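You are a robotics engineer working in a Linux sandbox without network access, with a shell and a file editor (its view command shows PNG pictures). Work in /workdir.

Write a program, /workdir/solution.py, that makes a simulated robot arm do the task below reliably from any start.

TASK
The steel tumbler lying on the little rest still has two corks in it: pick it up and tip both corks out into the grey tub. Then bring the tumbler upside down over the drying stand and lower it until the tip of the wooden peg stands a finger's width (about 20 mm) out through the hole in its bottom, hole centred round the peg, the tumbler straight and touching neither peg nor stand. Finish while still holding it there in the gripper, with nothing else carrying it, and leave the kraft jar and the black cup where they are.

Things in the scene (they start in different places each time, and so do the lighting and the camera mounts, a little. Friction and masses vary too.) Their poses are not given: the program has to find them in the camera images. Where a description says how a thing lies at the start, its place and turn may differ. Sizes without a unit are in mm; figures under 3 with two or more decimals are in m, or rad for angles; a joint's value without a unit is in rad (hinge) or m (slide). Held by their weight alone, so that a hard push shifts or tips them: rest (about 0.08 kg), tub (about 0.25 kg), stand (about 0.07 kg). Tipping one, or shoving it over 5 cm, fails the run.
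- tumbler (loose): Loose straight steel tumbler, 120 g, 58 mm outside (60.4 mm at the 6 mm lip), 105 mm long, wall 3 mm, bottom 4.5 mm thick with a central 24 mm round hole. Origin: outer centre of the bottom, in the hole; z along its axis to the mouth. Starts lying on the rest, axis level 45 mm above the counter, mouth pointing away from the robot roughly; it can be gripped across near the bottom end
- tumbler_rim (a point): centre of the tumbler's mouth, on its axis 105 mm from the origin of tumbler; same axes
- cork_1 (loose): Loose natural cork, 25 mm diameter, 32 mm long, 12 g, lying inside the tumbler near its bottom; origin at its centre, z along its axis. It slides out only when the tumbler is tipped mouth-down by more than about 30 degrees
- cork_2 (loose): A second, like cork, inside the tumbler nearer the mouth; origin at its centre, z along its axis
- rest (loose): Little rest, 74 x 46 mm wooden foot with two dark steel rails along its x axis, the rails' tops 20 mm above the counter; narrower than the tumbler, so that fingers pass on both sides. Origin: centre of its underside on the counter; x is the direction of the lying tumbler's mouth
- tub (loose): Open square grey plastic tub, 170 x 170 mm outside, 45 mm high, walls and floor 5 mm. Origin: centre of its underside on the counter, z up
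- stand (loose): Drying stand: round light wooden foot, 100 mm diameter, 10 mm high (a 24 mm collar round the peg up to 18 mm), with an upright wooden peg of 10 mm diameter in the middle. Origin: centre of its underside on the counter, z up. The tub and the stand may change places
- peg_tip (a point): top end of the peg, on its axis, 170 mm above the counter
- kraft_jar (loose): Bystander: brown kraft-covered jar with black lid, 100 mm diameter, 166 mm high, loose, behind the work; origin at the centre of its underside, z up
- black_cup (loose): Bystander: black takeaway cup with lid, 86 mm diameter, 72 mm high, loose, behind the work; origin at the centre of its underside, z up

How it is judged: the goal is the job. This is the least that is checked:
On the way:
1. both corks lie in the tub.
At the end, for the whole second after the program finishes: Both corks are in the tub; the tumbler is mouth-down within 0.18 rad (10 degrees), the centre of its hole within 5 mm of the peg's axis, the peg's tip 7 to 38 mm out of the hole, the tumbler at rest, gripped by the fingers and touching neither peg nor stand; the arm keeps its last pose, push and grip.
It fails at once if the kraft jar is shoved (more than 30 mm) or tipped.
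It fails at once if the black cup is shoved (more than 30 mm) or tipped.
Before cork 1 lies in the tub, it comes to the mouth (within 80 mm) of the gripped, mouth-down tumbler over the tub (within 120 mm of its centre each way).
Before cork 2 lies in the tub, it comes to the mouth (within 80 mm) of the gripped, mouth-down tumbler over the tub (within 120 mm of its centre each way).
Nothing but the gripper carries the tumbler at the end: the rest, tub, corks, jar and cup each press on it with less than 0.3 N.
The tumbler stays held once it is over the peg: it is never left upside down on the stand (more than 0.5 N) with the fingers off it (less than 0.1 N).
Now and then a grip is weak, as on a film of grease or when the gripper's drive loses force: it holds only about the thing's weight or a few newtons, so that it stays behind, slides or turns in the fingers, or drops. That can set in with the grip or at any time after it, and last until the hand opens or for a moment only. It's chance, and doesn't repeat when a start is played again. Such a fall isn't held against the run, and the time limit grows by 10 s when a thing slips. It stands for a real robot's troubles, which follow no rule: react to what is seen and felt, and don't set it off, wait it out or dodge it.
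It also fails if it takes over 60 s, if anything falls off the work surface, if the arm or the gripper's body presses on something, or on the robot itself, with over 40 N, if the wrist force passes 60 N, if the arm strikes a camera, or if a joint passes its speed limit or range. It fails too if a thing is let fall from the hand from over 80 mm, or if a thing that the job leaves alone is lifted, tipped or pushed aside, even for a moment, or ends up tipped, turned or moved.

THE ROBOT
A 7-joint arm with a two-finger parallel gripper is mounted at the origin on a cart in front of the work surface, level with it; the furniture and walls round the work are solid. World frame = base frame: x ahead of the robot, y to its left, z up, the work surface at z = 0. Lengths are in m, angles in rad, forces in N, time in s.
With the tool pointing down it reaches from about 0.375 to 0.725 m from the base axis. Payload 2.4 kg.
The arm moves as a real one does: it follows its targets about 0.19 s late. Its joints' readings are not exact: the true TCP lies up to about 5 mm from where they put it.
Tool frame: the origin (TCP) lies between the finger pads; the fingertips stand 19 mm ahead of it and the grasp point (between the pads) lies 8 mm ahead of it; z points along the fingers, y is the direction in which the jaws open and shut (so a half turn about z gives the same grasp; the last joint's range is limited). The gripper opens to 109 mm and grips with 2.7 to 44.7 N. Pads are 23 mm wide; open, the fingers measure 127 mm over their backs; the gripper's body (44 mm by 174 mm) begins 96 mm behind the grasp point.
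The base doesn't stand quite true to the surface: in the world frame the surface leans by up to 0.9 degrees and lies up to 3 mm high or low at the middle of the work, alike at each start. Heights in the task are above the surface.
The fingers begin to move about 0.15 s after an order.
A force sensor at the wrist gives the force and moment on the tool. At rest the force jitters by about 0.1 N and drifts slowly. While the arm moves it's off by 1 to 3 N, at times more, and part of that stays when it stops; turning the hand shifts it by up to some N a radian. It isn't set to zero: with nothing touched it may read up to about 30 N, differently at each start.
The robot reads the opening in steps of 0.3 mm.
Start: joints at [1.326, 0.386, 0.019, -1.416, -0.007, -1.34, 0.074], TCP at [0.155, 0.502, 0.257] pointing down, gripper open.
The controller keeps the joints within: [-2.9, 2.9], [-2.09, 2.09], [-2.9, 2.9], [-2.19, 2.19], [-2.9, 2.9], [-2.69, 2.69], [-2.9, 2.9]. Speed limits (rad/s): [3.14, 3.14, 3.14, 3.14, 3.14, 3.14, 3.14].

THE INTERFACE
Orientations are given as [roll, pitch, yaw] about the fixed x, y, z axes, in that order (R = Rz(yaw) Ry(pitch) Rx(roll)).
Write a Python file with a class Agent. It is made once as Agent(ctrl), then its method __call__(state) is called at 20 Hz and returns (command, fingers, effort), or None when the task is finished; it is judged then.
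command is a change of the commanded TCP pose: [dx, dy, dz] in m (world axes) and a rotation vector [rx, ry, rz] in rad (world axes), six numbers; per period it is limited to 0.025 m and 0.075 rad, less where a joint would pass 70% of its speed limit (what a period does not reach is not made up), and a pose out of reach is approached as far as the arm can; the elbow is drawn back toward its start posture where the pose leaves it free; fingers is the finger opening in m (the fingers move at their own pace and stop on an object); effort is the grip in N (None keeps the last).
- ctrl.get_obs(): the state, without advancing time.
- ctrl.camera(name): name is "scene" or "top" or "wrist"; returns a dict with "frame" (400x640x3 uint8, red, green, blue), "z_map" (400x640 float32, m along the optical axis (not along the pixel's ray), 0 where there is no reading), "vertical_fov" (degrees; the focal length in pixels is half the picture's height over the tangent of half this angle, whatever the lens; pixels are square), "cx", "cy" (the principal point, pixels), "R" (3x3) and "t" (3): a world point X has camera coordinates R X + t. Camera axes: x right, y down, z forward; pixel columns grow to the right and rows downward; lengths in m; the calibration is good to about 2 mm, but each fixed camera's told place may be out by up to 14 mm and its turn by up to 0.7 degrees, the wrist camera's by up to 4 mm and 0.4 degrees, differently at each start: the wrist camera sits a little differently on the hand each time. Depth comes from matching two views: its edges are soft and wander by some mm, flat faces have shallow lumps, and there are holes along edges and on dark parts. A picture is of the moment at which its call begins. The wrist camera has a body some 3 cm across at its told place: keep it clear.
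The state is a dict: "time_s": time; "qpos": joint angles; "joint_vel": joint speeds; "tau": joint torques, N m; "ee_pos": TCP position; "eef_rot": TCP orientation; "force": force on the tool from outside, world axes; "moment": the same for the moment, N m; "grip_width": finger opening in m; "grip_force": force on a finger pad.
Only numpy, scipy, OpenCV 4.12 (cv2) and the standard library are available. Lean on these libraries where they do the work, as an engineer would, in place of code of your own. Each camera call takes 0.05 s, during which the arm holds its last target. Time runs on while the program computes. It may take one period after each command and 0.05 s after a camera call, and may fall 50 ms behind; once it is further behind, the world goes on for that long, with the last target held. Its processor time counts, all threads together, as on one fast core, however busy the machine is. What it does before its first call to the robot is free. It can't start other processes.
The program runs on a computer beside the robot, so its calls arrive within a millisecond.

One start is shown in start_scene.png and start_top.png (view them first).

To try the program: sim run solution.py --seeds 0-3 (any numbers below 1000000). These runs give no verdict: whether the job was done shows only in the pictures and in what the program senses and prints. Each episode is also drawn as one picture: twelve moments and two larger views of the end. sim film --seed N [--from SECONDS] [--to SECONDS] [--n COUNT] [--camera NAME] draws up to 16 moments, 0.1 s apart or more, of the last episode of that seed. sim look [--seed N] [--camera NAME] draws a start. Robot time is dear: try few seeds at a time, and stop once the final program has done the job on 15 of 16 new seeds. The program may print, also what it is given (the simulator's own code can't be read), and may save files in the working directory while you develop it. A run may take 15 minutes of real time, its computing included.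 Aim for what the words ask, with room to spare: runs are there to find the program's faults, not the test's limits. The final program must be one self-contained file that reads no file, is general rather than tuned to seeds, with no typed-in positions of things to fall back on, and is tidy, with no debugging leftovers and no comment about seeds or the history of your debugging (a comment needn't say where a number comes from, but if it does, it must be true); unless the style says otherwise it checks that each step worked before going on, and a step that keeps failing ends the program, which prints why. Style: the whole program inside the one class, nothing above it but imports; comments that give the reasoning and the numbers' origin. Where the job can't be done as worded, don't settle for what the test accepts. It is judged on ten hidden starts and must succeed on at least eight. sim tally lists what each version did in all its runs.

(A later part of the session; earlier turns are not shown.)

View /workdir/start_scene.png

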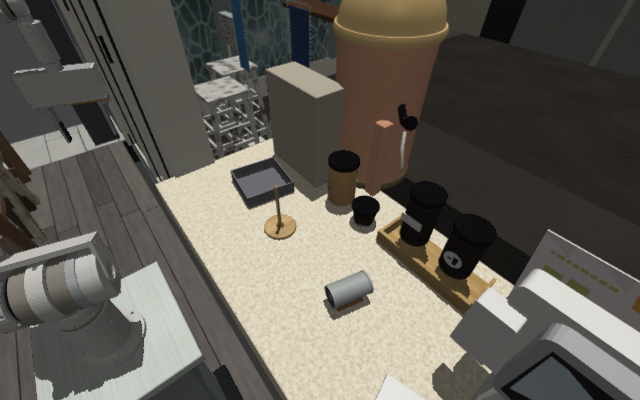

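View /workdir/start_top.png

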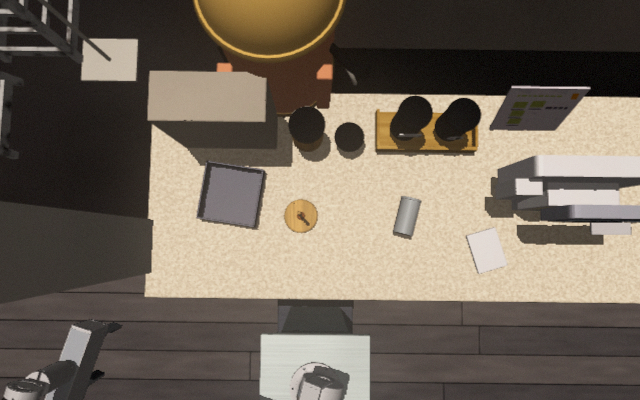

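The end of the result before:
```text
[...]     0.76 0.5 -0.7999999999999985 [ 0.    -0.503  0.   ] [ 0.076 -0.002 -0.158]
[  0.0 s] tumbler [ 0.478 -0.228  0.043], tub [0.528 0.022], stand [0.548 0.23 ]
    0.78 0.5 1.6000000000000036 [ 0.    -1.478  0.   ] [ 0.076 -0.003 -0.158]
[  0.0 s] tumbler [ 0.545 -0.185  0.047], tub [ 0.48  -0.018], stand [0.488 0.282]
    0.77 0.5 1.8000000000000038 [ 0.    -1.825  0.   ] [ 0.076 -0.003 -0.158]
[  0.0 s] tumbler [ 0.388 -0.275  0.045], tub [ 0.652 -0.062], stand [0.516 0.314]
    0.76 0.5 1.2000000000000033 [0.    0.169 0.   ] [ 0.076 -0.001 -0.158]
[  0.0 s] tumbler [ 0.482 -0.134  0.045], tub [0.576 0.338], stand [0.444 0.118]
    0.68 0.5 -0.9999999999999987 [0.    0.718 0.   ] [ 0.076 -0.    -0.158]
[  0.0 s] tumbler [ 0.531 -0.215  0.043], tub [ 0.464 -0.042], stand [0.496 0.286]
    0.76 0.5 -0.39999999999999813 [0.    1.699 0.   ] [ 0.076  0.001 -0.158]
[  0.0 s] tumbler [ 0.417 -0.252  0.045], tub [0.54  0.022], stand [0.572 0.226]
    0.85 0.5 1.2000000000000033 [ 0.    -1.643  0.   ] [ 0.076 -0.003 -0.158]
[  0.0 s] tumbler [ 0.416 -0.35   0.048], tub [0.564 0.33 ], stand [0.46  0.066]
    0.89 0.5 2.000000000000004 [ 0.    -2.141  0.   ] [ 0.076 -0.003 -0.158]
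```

```bash
cd /workdir && cat > dev/wrap.txt <<'E'


import pickle, time, traceback
Base = Agent
class Agent(Base):
    def __init__(s, ctrl):
        Base.__init__(s, ctrl); s.log=[]; s.pics=[]; s.name='dev/log_%d.pkl'%(time.time_ns()%10**9)
    def __call__(s, st):
        s.inject(st)
        try: r=Base.__call__(s, st)
        except Exception: traceback.print_exc(); print(traceback.format_exc()); r=None
        s.log.append((st,r,None if s.pose is None else s.pose.copy()))
        if r is None:
            print(s.name, 'end', st['time_s']); pickle.dump((s.log,s.pics),open(s.name,'wb'))
        return r
    def inject(s, st): pass
    def look(s, name):
        p=Base.look(s,name)
        s.pics.append((s.state['time_s'],name,{k:v for k,v in p.items() if k not in('points','solid')}))
        return p
    def rehearse(s,*a,**k):
        c=Base.rehearse(s,*a,**k); s.lastc=c; return c
    def travel(s, options, goal, **k):
        t=s.state['time_s']
        r=yield from Base.travel(s,options,goal,**k)
        print('   %.1f-%.1f'%(t,s.state['time_s']),goal,'cost %.1f ok %d/%d'%(s.lastc.min(),(s.lastc<1000).sum(),len(s.lastc)),s.pose.round(3),s.state['qpos'].round(2))
        return r
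    def measure_hold(s,*a,**k):
        try: return Base.measure_hold(s,*a,**k)
        finally:
            if s.held is not None: print('   %.1f hold'%s.state['time_s'],(s.middle(s.held)*1e3).round(1),'lean %.3f %.3f'%(np.arcsin(s.held[1][2]),s.held[1][1]),'w %.1f F %.1f'%(s.state['grip_width']*1e3,s.state['grip_force']))
E
cat > dev/go.sh <<'E'
cd /workdir; cat solution.py dev/wrap.txt $2 > dev/try.py; sim run dev/try.py --seeds $1
E
bash dev/go.sh 0-1
```

```text
seed 0: ran (31.8 s, 0.45 s of it while the program computed)
  peaks (forces smoothed over 0.04 s; joint_speed as a share of its limit): {'wrist_N': 2.46, 'joint_speed': 0.58}
  printed:
    [  0.0 s] tumbler [ 0.499 -0.31   0.052], tub [0.5   0.014], stand [0.464 0.198]
       0.0-4.3 peg cost 7.1 ok 5/5 [ 0.421  0.242  0.204 -0.8    0.     1.071] [ 1.39  0.66 -0.36 -1.85 -0.85 -1.23  2.39]
    [  4.3 s] peg tip at [0.452  0.1996 0.1747]
       4.3-8.0 tumbler cost 27.2 ok 7/50 [ 0.49  -0.311  0.146 -3.63  -0.    -0.42 ] [-0.19  0.49 -0.45 -1.77  0.46 -0.55  2.73]
       8.0-9.8 grip cost 1.2 ok 9/10 [ 0.537 -0.332  0.053 -3.495  0.    -0.512] [-0.54  0.6  -0.03 -1.84  0.51 -0.23  2.47]
       10.3 hold [-6.  -0.4  5.2] lean 0.496 0.002 w 60.7 F 40.0
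       12.8 hold [-6.  -0.3  5.2] lean 0.498 0.001 w 60.7 F 40.0
    [ 12.8 s] tumbler lifted
       12.8-16.1 tub cost 3.4 ok 53/105 [ 0.509 -0.062  0.099 -1.3    0.    -0.348] [-0.52  0.58  0.44 -1.62  0.09 -1.12  1.12]
       16.1 hold [-6.2 -0.1  5.2] lean 0.494 0.002 w 60.7 F 40.0
       19.9-22.5 view of the tub cost 1.1 ok 37/45 [ 0.517  0.155  0.288 -1.8   -0.     0.15 ] [ 0.43  0.47 -0.01 -1.23 -0.12 -1.54  2.23]
    [ 22.5 s] 2 corks in the tub
       22.5-26.7 peg cost 18.0 ok 5/5 [ 0.451  0.201  0.26  -0.8   -0.002  1.077] [ 1.19  0.49 -0.2  -1.89 -0.98 -1.32  2.34]
       26.7 hold [-6.4 -0.2  5.1] lean 0.497 0.002 w 60.7 F 40.0
       28.4 hold [-6.4 -0.5  5. ] lean 0.498 -0.000 w 60.7 F 40.0
       29.6 hold [-6.4 -0.2  5. ] lean 0.496 0.002 w 60.7 F 40.0
    [ 29.6 s] peg 11.8 mm out, 0.3 mm off centre, tumbler 0.1 degrees off upright
       30.4 hold [-6.4 -0.2  5. ] lean 0.496 0.001 w 60.7 F 40.0
    [ 30.4 s] peg 19.5 mm out, 0.1 mm off centre, tumbler 0.2 degrees off upright
    [ 30.4 s] done
    dev/log_358047714.pkl end 30.45
seed 1: ran (25.42 s, 0.47 s of it while the program computed)
  peaks (forces smoothed over 0.04 s; joint_speed as a share of its limit): {'wrist_N': 6.54, 'joint_speed': 0.54}
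  printed:
    [  0.0 s] tumbler [ 0.463 -0.211  0.046], tub [0.496 0.33 ], stand [0.496 0.098]
       0.0-4.8 peg cost 4.3 ok 5/5 [ 0.463  0.15   0.204 -1.    -0.     1.071] [ 1.18  0.66 -0.37 -1.85 -0.85 -1.22  2.39]
    [  4.8 s] peg tip at [0.5048 0.0843 0.1743]
       4.8-10.0 tumbler cost 5.0 ok 22/50 [ 0.47  -0.224  0.14  -3.134 -0.    -0.479] [-0.41  0.33 -0.16 -1.96  0.63 -0.52  2.09]
       10.0-11.8 grip cost 1.1 ok 5/10 [ 0.516 -0.224  0.053 -3.139 -0.    -0.517] [-0.57  0.5   0.09 -2.    0.84 -0.27  1.87]
       12.3 hold [-5.2 -0.1  5.2] lean 0.501 0.003 w 60.7 F 40.0
       15.2 hold [-5.  -0.   5.3] lean 0.500 -0.000 w 60.7 F 40.0
    [ 15.2 s] tumbler lifted
       15.2-21.5 tub cost 23.2 ok 3/105 [ 0.466  0.247  0.099 -2.08   0.    -0.35 ] [ 0.34  0.4   0.12 -1.94  0.3  -0.54  2.28]
       21.5 hold [-5.1  0.1  5.3] lean 0.501 0.004 w 60.7 F 40.0
    [ 24.1 s] giving up: no clear way to the view of the tub
    dev/log_269173520.pkl end 24.0583
seed 0 drawn, picture: /workdir/pics/film_15_0.png
seed 1 drawn, picture: /workdir/pics/film_15_1.png
2 run
```

View /workdir/pics/film_15_0.png

View /workdir/pics/film_15_1.png

```bash
cd /workdir && cat > dev/show.py <<'E'
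import sys,pickle,numpy as np,cv2
log,pics=pickle.load(open(sys.argv[1],'rb'))
t0,t1=float(sys.argv[2]),float(sys.argv[3])
ims=[]
for t,n,p in pics:
    if t0<=t<=t1:
        im=p['frame'][...,::-1].copy();cv2.putText(im,'%s %.1f'%(n,t),(5,20),0,.7,(0,255,255),2);ims.append(im)
ims=ims[:12]
while len(ims)%3: ims.append(ims[0]*0)
cv2.imwrite('dev/v.png',np.vstack([np.hstack(ims[i:i+3]) for i in range(0,len(ims),3)]))
E
cat > dev/tr.py <<'E'
import sys,pickle,numpy as np
np.set_printoptions(precision=4,suppress=True,linewidth=190)
log,pics=pickle.load(open(sys.argv[1],'rb'))
for st,r,w in log:
    if float(sys.argv[2])<=st['time_s']<=float(sys.argv[3]): print('%.2f'%st['time_s'],((st['ee_pos']-w[:3])*1e3).round(1),'%.3f'%abs(st['joint_vel']).max(),st['force'].round(1),'%.1f %.1f'%(st['grip_width']*1e3,st['grip_force']),r and r[0])
E
python3 dev/show.py dev/log_358047714.pkl 1 40; python3 dev/tr.py dev/log_358047714.pkl 9.2 13
```

View /workdir/dev/v.png

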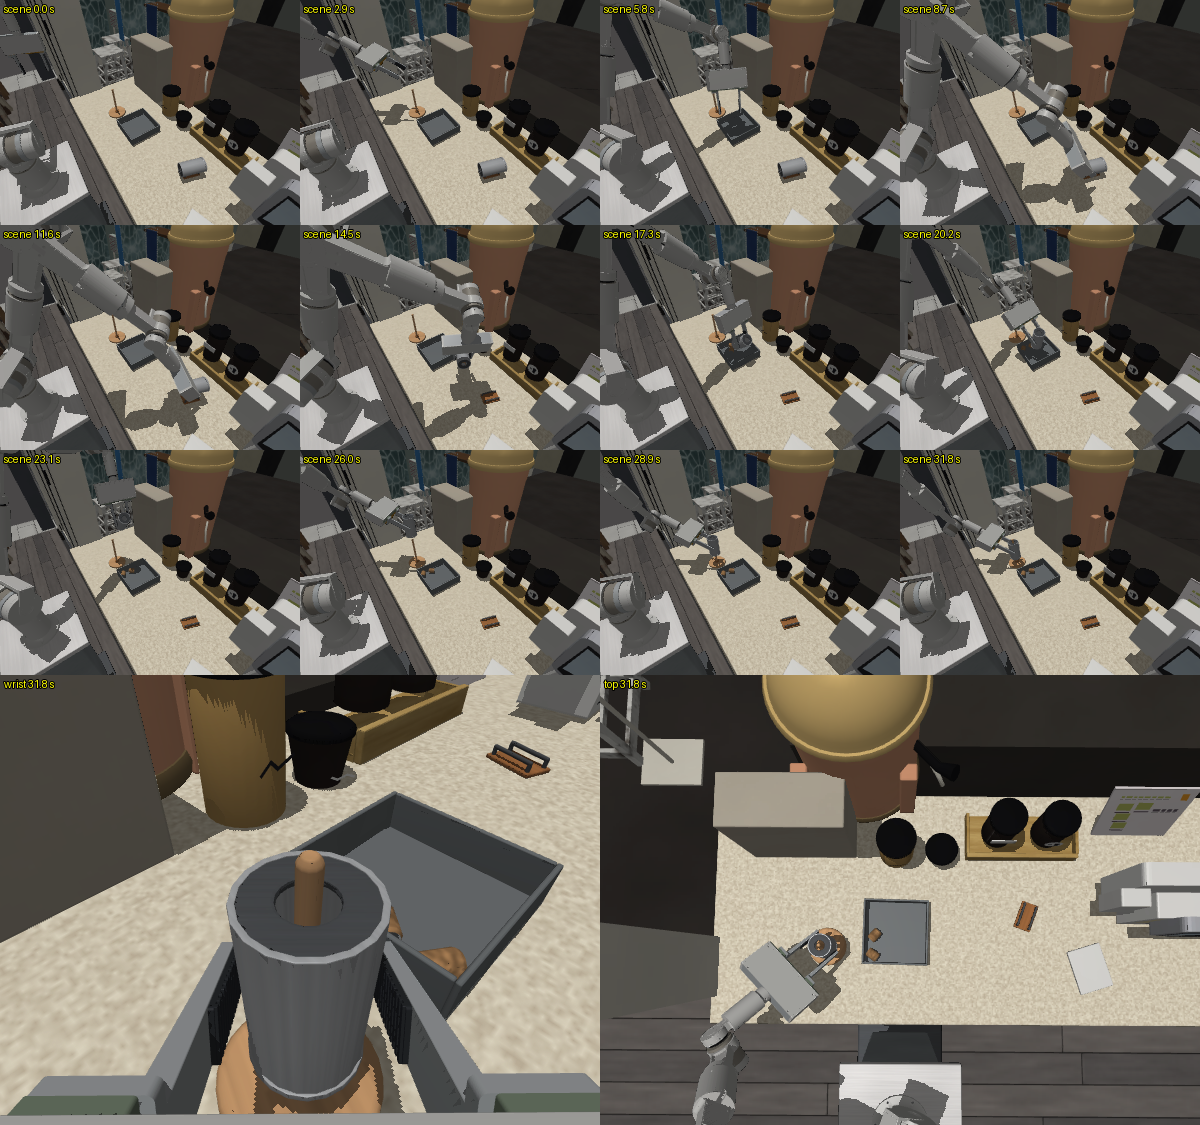

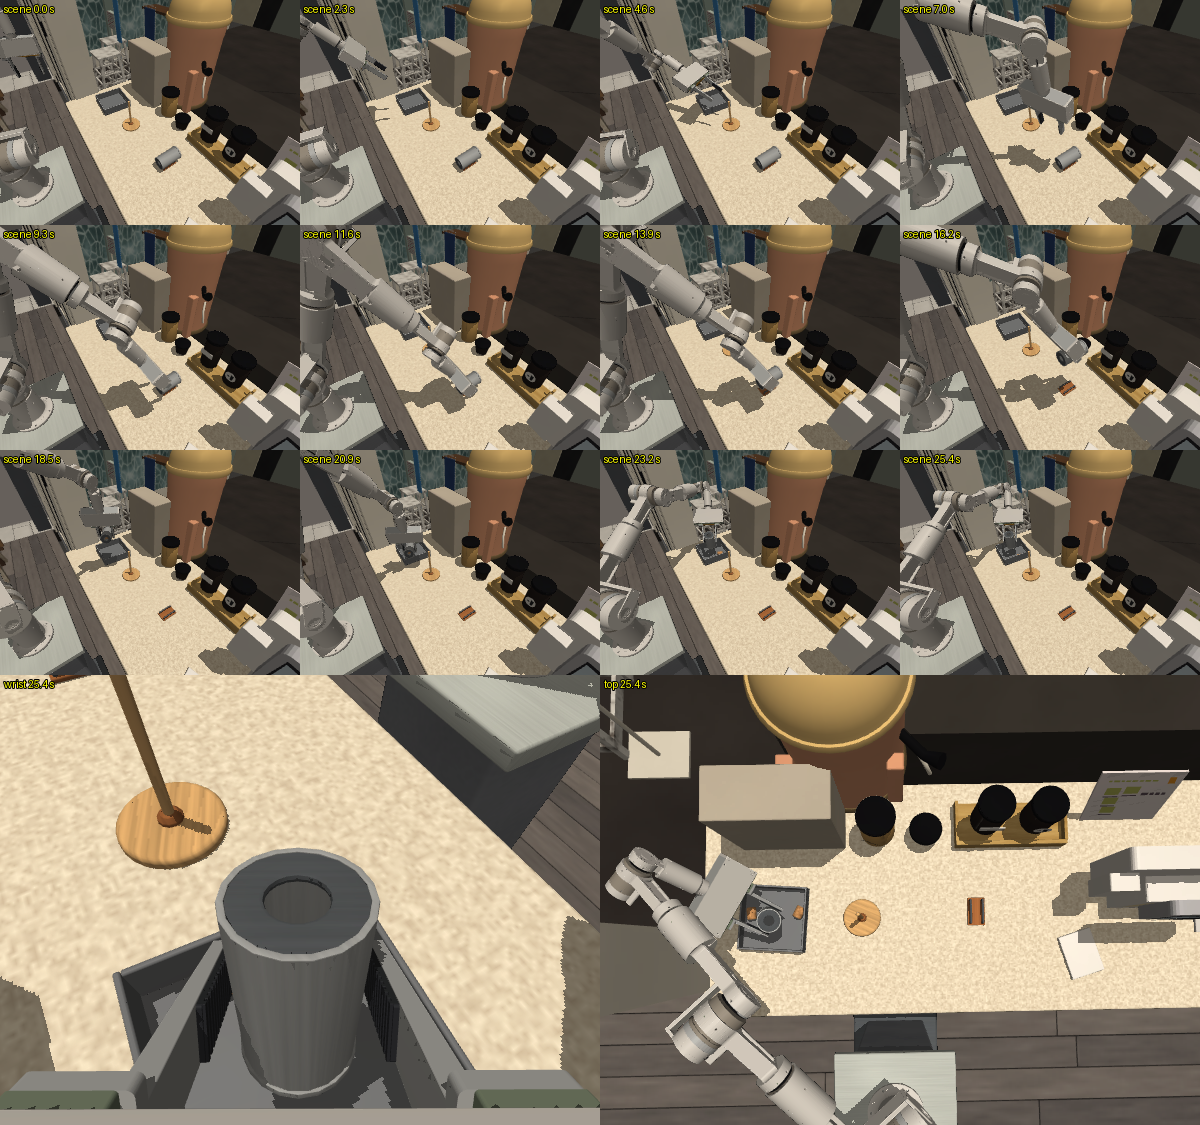

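```text
9.20 [-1.1  0.6  1.7] 0.077 [  4.3   8.7 -17.3] 83.9 0.0 [0. 0. 0. 0. 0. 0.]
9.25 [-0.2  1.2  1.1] 0.079 [  4.    9.2 -16.9] 83.9 0.0 [0. 0. 0. 0. 0. 0.]
9.30 [0.8 1.9 0.9] 0.082 [  4.1   8.9 -17.3] 83.9 0.0 [0. 0. 0. 0. 0. 0.]
9.35 [1.4 2.1 0.9] 0.085 [  4.7   9.6 -17.4] 83.9 0.0 [0. 0. 0. 0. 0. 0.]
9.40 [1.4 1.4 0.9] 0.082 [  3.9   9.1 -17. ] 83.9 0.0 [0. 0. 0. 0. 0. 0.]
9.45 [1.4 0.9 0.9] 0.081 [  3.9   9.3 -17.2] 83.9 0.0 [0. 0. 0. 0. 0. 0.]
9.50 [1.5 0.3 0.9] 0.080 [  3.9   9.2 -17.5] 83.9 0.0 [0. 0. 0. 0. 0. 0.]
9.55 [ 1.5 -0.   0.9] 0.078 [  4.3   9.1 -17.3] 83.9 0.0 [0. 0. 0. 0. 0. 0.]
9.60 [ 1.3 -0.1  0.5] 0.078 [  4.4   8.9 -16.7] 83.9 0.0 [0. 0. 0. 0. 0. 0.]
9.65 [ 0.8 -0.2  0.1] 0.078 [  4.2   8.6 -16.9] 83.9 0.0 [0. 0. 0. 0. 0. 0.]
9.70 [ 0.5 -0.2 -0.2] 0.077 [  4.1   8.9 -17.2] 83.9 0.0 [0. 0. 0. 0. 0. 0.]
9.75 [ 0.3 -0.1 -0.5] 0.076 [  4.    8.6 -17.2] 83.9 0.0 [0. 0. 0. 0. 0. 0.]
9.80 [ 0.1 -0.1 -0.9] 0.074 [  4.2   9.2 -17.1] 83.9 0.0 [0. 0. 0. 0. 0. 0.]
9.85 [-0.1 -0.1 -1.1] 0.074 [  4.4   9.1 -16.7] 83.9 0.0 [0. 0. 0. 0. 0. 0.]
9.90 [-0.3 -0.1 -1.3] 0.073 [  4.    9.3 -17.1] 83.9 0.0 [0. 0. 0. 0. 0. 0.]
9.95 [-0.3 -0.1 -1.1] 0.072 [  4.2   9.1 -16.8] 83.9 0.0 [0. 0. 0. 0. 0. 0.]
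10.00 [-0.2 -0.1 -0.9] 0.070 [  4.1   9.  -17.1] 80.8 0.0 [0. 0. 0. 0. 0. 0.]
10.05 [-0.2 -0.1 -0.6] 0.069 [  3.9   9.2 -17.2] 75.0 0.0 [0. 0. 0. 0. 0. 0.]
10.10 [-0.1 -0.2 -0.4] 0.069 [  4.1   9.2 -16.8] 68.1 0.0 [0. 0. 0. 0. 0. 0.]
10.15 [-0.1  0.1 -0.3] 0.060 [  4.    8.9 -17.9] 60.9 21.1 [0. 0. 0. 0. 0. 0.]
10.20 [-0.1  0.1 -0.3] 0.068 [  4.4   9.2 -18.1] 60.7 40.0 [0. 0. 0. 0. 0. 0.]
10.25 [-0.2  0.1 -0.3] 0.066 [  4.1   9.2 -17.9] 60.7 40.0 [0. 0. 0. 0. 0. 0.]
10.30 [-0.3  0.1 -0.3] 0.066 [  4.4   9.  -18.2] 60.7 40.0 [0. 0. 0. 0. 0. 0.]
10.35 [-0.3  0.2 -1.2] 0.064 [  4.4   9.  -18.6] 60.7 40.0 [0.     0.     0.0009 0.     0.     0.    ]
10.45 [-0.4  0.1 -2.8] 0.052 [  4.2   9.4 -18.9] 60.7 40.0 [0.     0.     0.0017 0.     0.     0.    ]
10.50 [-0.4  0.  -5.3] 0.049 [  4.4   9.3 -18.5] 60.7 40.0 [0.     0.     0.0026 0.     0.     0.    ]
10.55 [-0.3 -0.1 -8.3] 0.058 [  4.4   9.4 -18.7] 60.7 40.0 [0.     0.     0.0034 0.     0.     0.    ]
10.60 [ -0.3  -0.2 -11.7] 0.074 [  4.8   8.9 -18.5] 60.7 40.0 [0.     0.     0.0043 0.     0.     0.    ]
10.65 [ -0.7   0.2 -15.7] 0.094 [  4.8   8.9 -18.5] 60.7 40.0 [0.     0.     0.0051 0.     0.     0.    ]
10.70 [ -1.4   0.6 -19.8] 0.131 [  4.8   9.3 -18.5] 60.7 40.0 [0.     0.     0.0057 0.     0.     0.    ]
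10.75 [ -1.7   0.6 -21.8] 0.154 [  3.6   8.7 -18.8] 60.7 40.0 [0.     0.     0.0049 0.     0.     0.    ]
10.80 [ -1.5   0.2 -21.7] 0.192 [  3.3   8.2 -19. ] 60.7 40.0 [0.    0.    0.004 0.    0.    0.   ]
10.85 [ -1.2  -0.  -20.2] 0.211 [  3.6   8.6 -19.6] 60.7 40.0 [0.     0.     0.0031 0.     0.     0.    ]
10.90 [ -0.8  -0.3 -17.4] 0.212 [  5.    8.8 -19.1] 60.7 40.0 [0.     0.     0.0023 0.     0.     0.    ]
11.00 [ -0.2  -0.4 -10. ] 0.146 [  4.5   9.1 -19.1] 60.7 40.0 [0.     0.     0.0014 0.     0.     0.    ]
11.05 [-0.  -0.3 -7.6] 0.125 [  5.    9.4 -18.6] 60.7 40.0 [0.     0.     0.0006 0.     0.     0.    ]
11.10 [-0.1 -0.1 -5.4] 0.102 [  4.    8.4 -19.2] 60.7 40.0 [0. 0. 0. 0. 0. 0.]
11.15 [-0.1 -0.1 -3.5] 0.077 [  3.6   9.3 -19.2] 60.7 40.0 [0. 0. 0. 0. 0. 0.]
11.20 [-0.1 -0.1 -2.1] 0.066 [  3.7   9.7 -19.2] 60.7 40.0 [0. 0. 0. 0. 0. 0.]
11.25 [-0.1 -0.1 -1.1] 0.057 [  4.1   9.4 -18.9] 60.7 40.0 [0. 0. 0. 0. 0. 0.]
11.30 [-0.3 -0.2 -0.6] 0.053 [  3.6   8.9 -18.8] 60.7 40.0 [0. 0. 0. 0. 0. 0.]
11.35 [-0.4 -0.3 -0.3] 0.050 [  3.5   9.3 -19.1] 60.7 40.0 [0. 0. 0. 0. 0. 0.]
11.40 [-0.2 -0.2 -0. ] 0.046 [  3.8   9.  -18.9] 60.7 40.0 [0. 0. 0. 0. 0. 0.]
11.45 [0.1 0.  0.2] 0.044 [  4.    9.3 -19.4] 60.7 40.0 [0. 0. 0. 0. 0. 0.]
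11.55 [0.5 0.2 0.4] 0.034 [  4.3   9.6 -19. ] 60.7 40.0 [0. 0. 0. 0. 0. 0.]
11.60 [0.6 0.2 0.5] 0.032 [  3.9   9.4 -19. ] 60.7 40.0 [0. 0. 0. 0. 0. 0.]
11.65 [0.7 0.1 0.7] 0.033 [  4.1   9.6 -18.6] 60.7 40.0 [0. 0. 0. 0. 0. 0.]
11.70 [ 0.8 -0.1  0.8] 0.034 [  4.1   9.1 -19. ] 60.7 40.0 [0. 0. 0. 0. 0. 0.]
11.75 [ 0.9 -0.4  1. ] 0.035 [  4.4   8.8 -18.9] 60.7 40.0 [0. 0. 0. 0. 0. 0.]
11.80 [ 1.  -0.4  1. ] 0.035 [  4.6   9.3 -18.7] 60.7 40.0 [0. 0. 0. 0. 0. 0.]
11.85 [ 0.8 -0.5  0.9] 0.036 [  4.1   9.  -18.8] 60.7 40.0 [0. 0. 0. 0. 0. 0.]
11.90 [ 0.5 -0.4  0.8] 0.035 [  4.7   9.1 -19.1] 60.7 40.0 [-0.0005  0.0004 -0.0008  0.0003  0.0009 -0.0001]
11.95 [ 0.4 -0.4  0.6] 0.034 [  4.9   9.2 -19.3] 60.7 40.0 [0. 0. 0. 0. 0. 0.]
12.00 [ 0.3 -0.3  0.5] 0.033 [  4.6   9.1 -19. ] 60.7 40.0 [0. 0. 0. 0. 0. 0.]
12.10 [-0.2 -0.  -0. ] 0.025 [  4.3   9.1 -19.2] 60.7 40.0 [0. 0. 0. 0. 0. 0.]
12.15 [-0.3  0.1 -0.2] 0.025 [  4.6   9.2 -18.9] 60.7 40.0 [0. 0. 0. 0. 0. 0.]
12.20 [-0.4  0.1 -0.3] 0.025 [  4.5   9.3 -18.8] 60.7 40.0 [0. 0. 0. 0. 0. 0.]
12.25 [-0.5  0.1 -0.4] 0.028 [  4.4   9.5 -18.9] 60.7 40.0 [0. 0. 0. 0. 0. 0.]
12.30 [-0.5  0.2 -0.4] 0.028 [  4.    9.6 -19.1] 60.7 40.0 [0. 0. 0. 0. 0. 0.]
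12.35 [-0.5  0.2 -0.4] 0.028 [  4.4   9.4 -18.9] 60.7 40.0 [0. 0. 0. 0. 0. 0.]
12.40 [-0.5  0.2 -0.5] 0.028 [  4.    9.5 -18.7] 60.7 40.0 [0. 0. 0. 0. 0. 0.]
12.45 [-0.5  0.2 -0.5] 0.027 [  4.    9.4 -18.7] 60.7 40.0 [0. 0. 0. 0. 0. 0.]
12.50 [-0.6  0.2 -0.5] 0.028 [  4.4   9.4 -18.7] 60.7 40.0 [0. 0. 0. 0. 0. 0.]
12.55 [-0.6  0.2 -0.5] 0.027 [  4.2   9.4 -18.7] 60.7 40.0 [0. 0. 0. 0. 0. 0.]
12.65 [-0.6  0.2 -0.5] 0.021 [  4.3   9.5 -18.7] 60.7 40.0 [0. 0. 0. 0. 0. 0.]
12.70 [-0.6  0.3 -0.5] 0.019 [  4.4   9.6 -18.9] 60.7 40.0 [0. 0. 0. 0. 0. 0.]
12.75 [-0.6  0.3 -0.5] 0.021 [  4.1   9.4 -18.7] 60.7 40.0 [0. 0. 0. 0. 0. 0.]
12.80 [-0.5  0.3 -2.6] 0.021 [  4.3   9.7 -18.7] 60.7 40.0 [0.     0.     0.0021 0.     0.     0.    ]
12.90 [-0.6  0.3 -6.9] 0.019 [  4.3   9.7 -18.7] 60.7 40.0 [0.     0.     0.0043 0.     0.     0.    ]
12.95 [ -0.5  -0.4 -12. ] 0.027 [  4.1   9.3 -19. ] 60.7 40.0 [-0.0001  0.0006  0.0052  0.0001  0.0004  0.0051]
13.00 [ -0.6  -2.1 -16.7] 0.079 [  4.7   8.7 -18.9] 60.7 40.0 [-0.0002  0.0018  0.0052  0.0004  0.001   0.0144]
```

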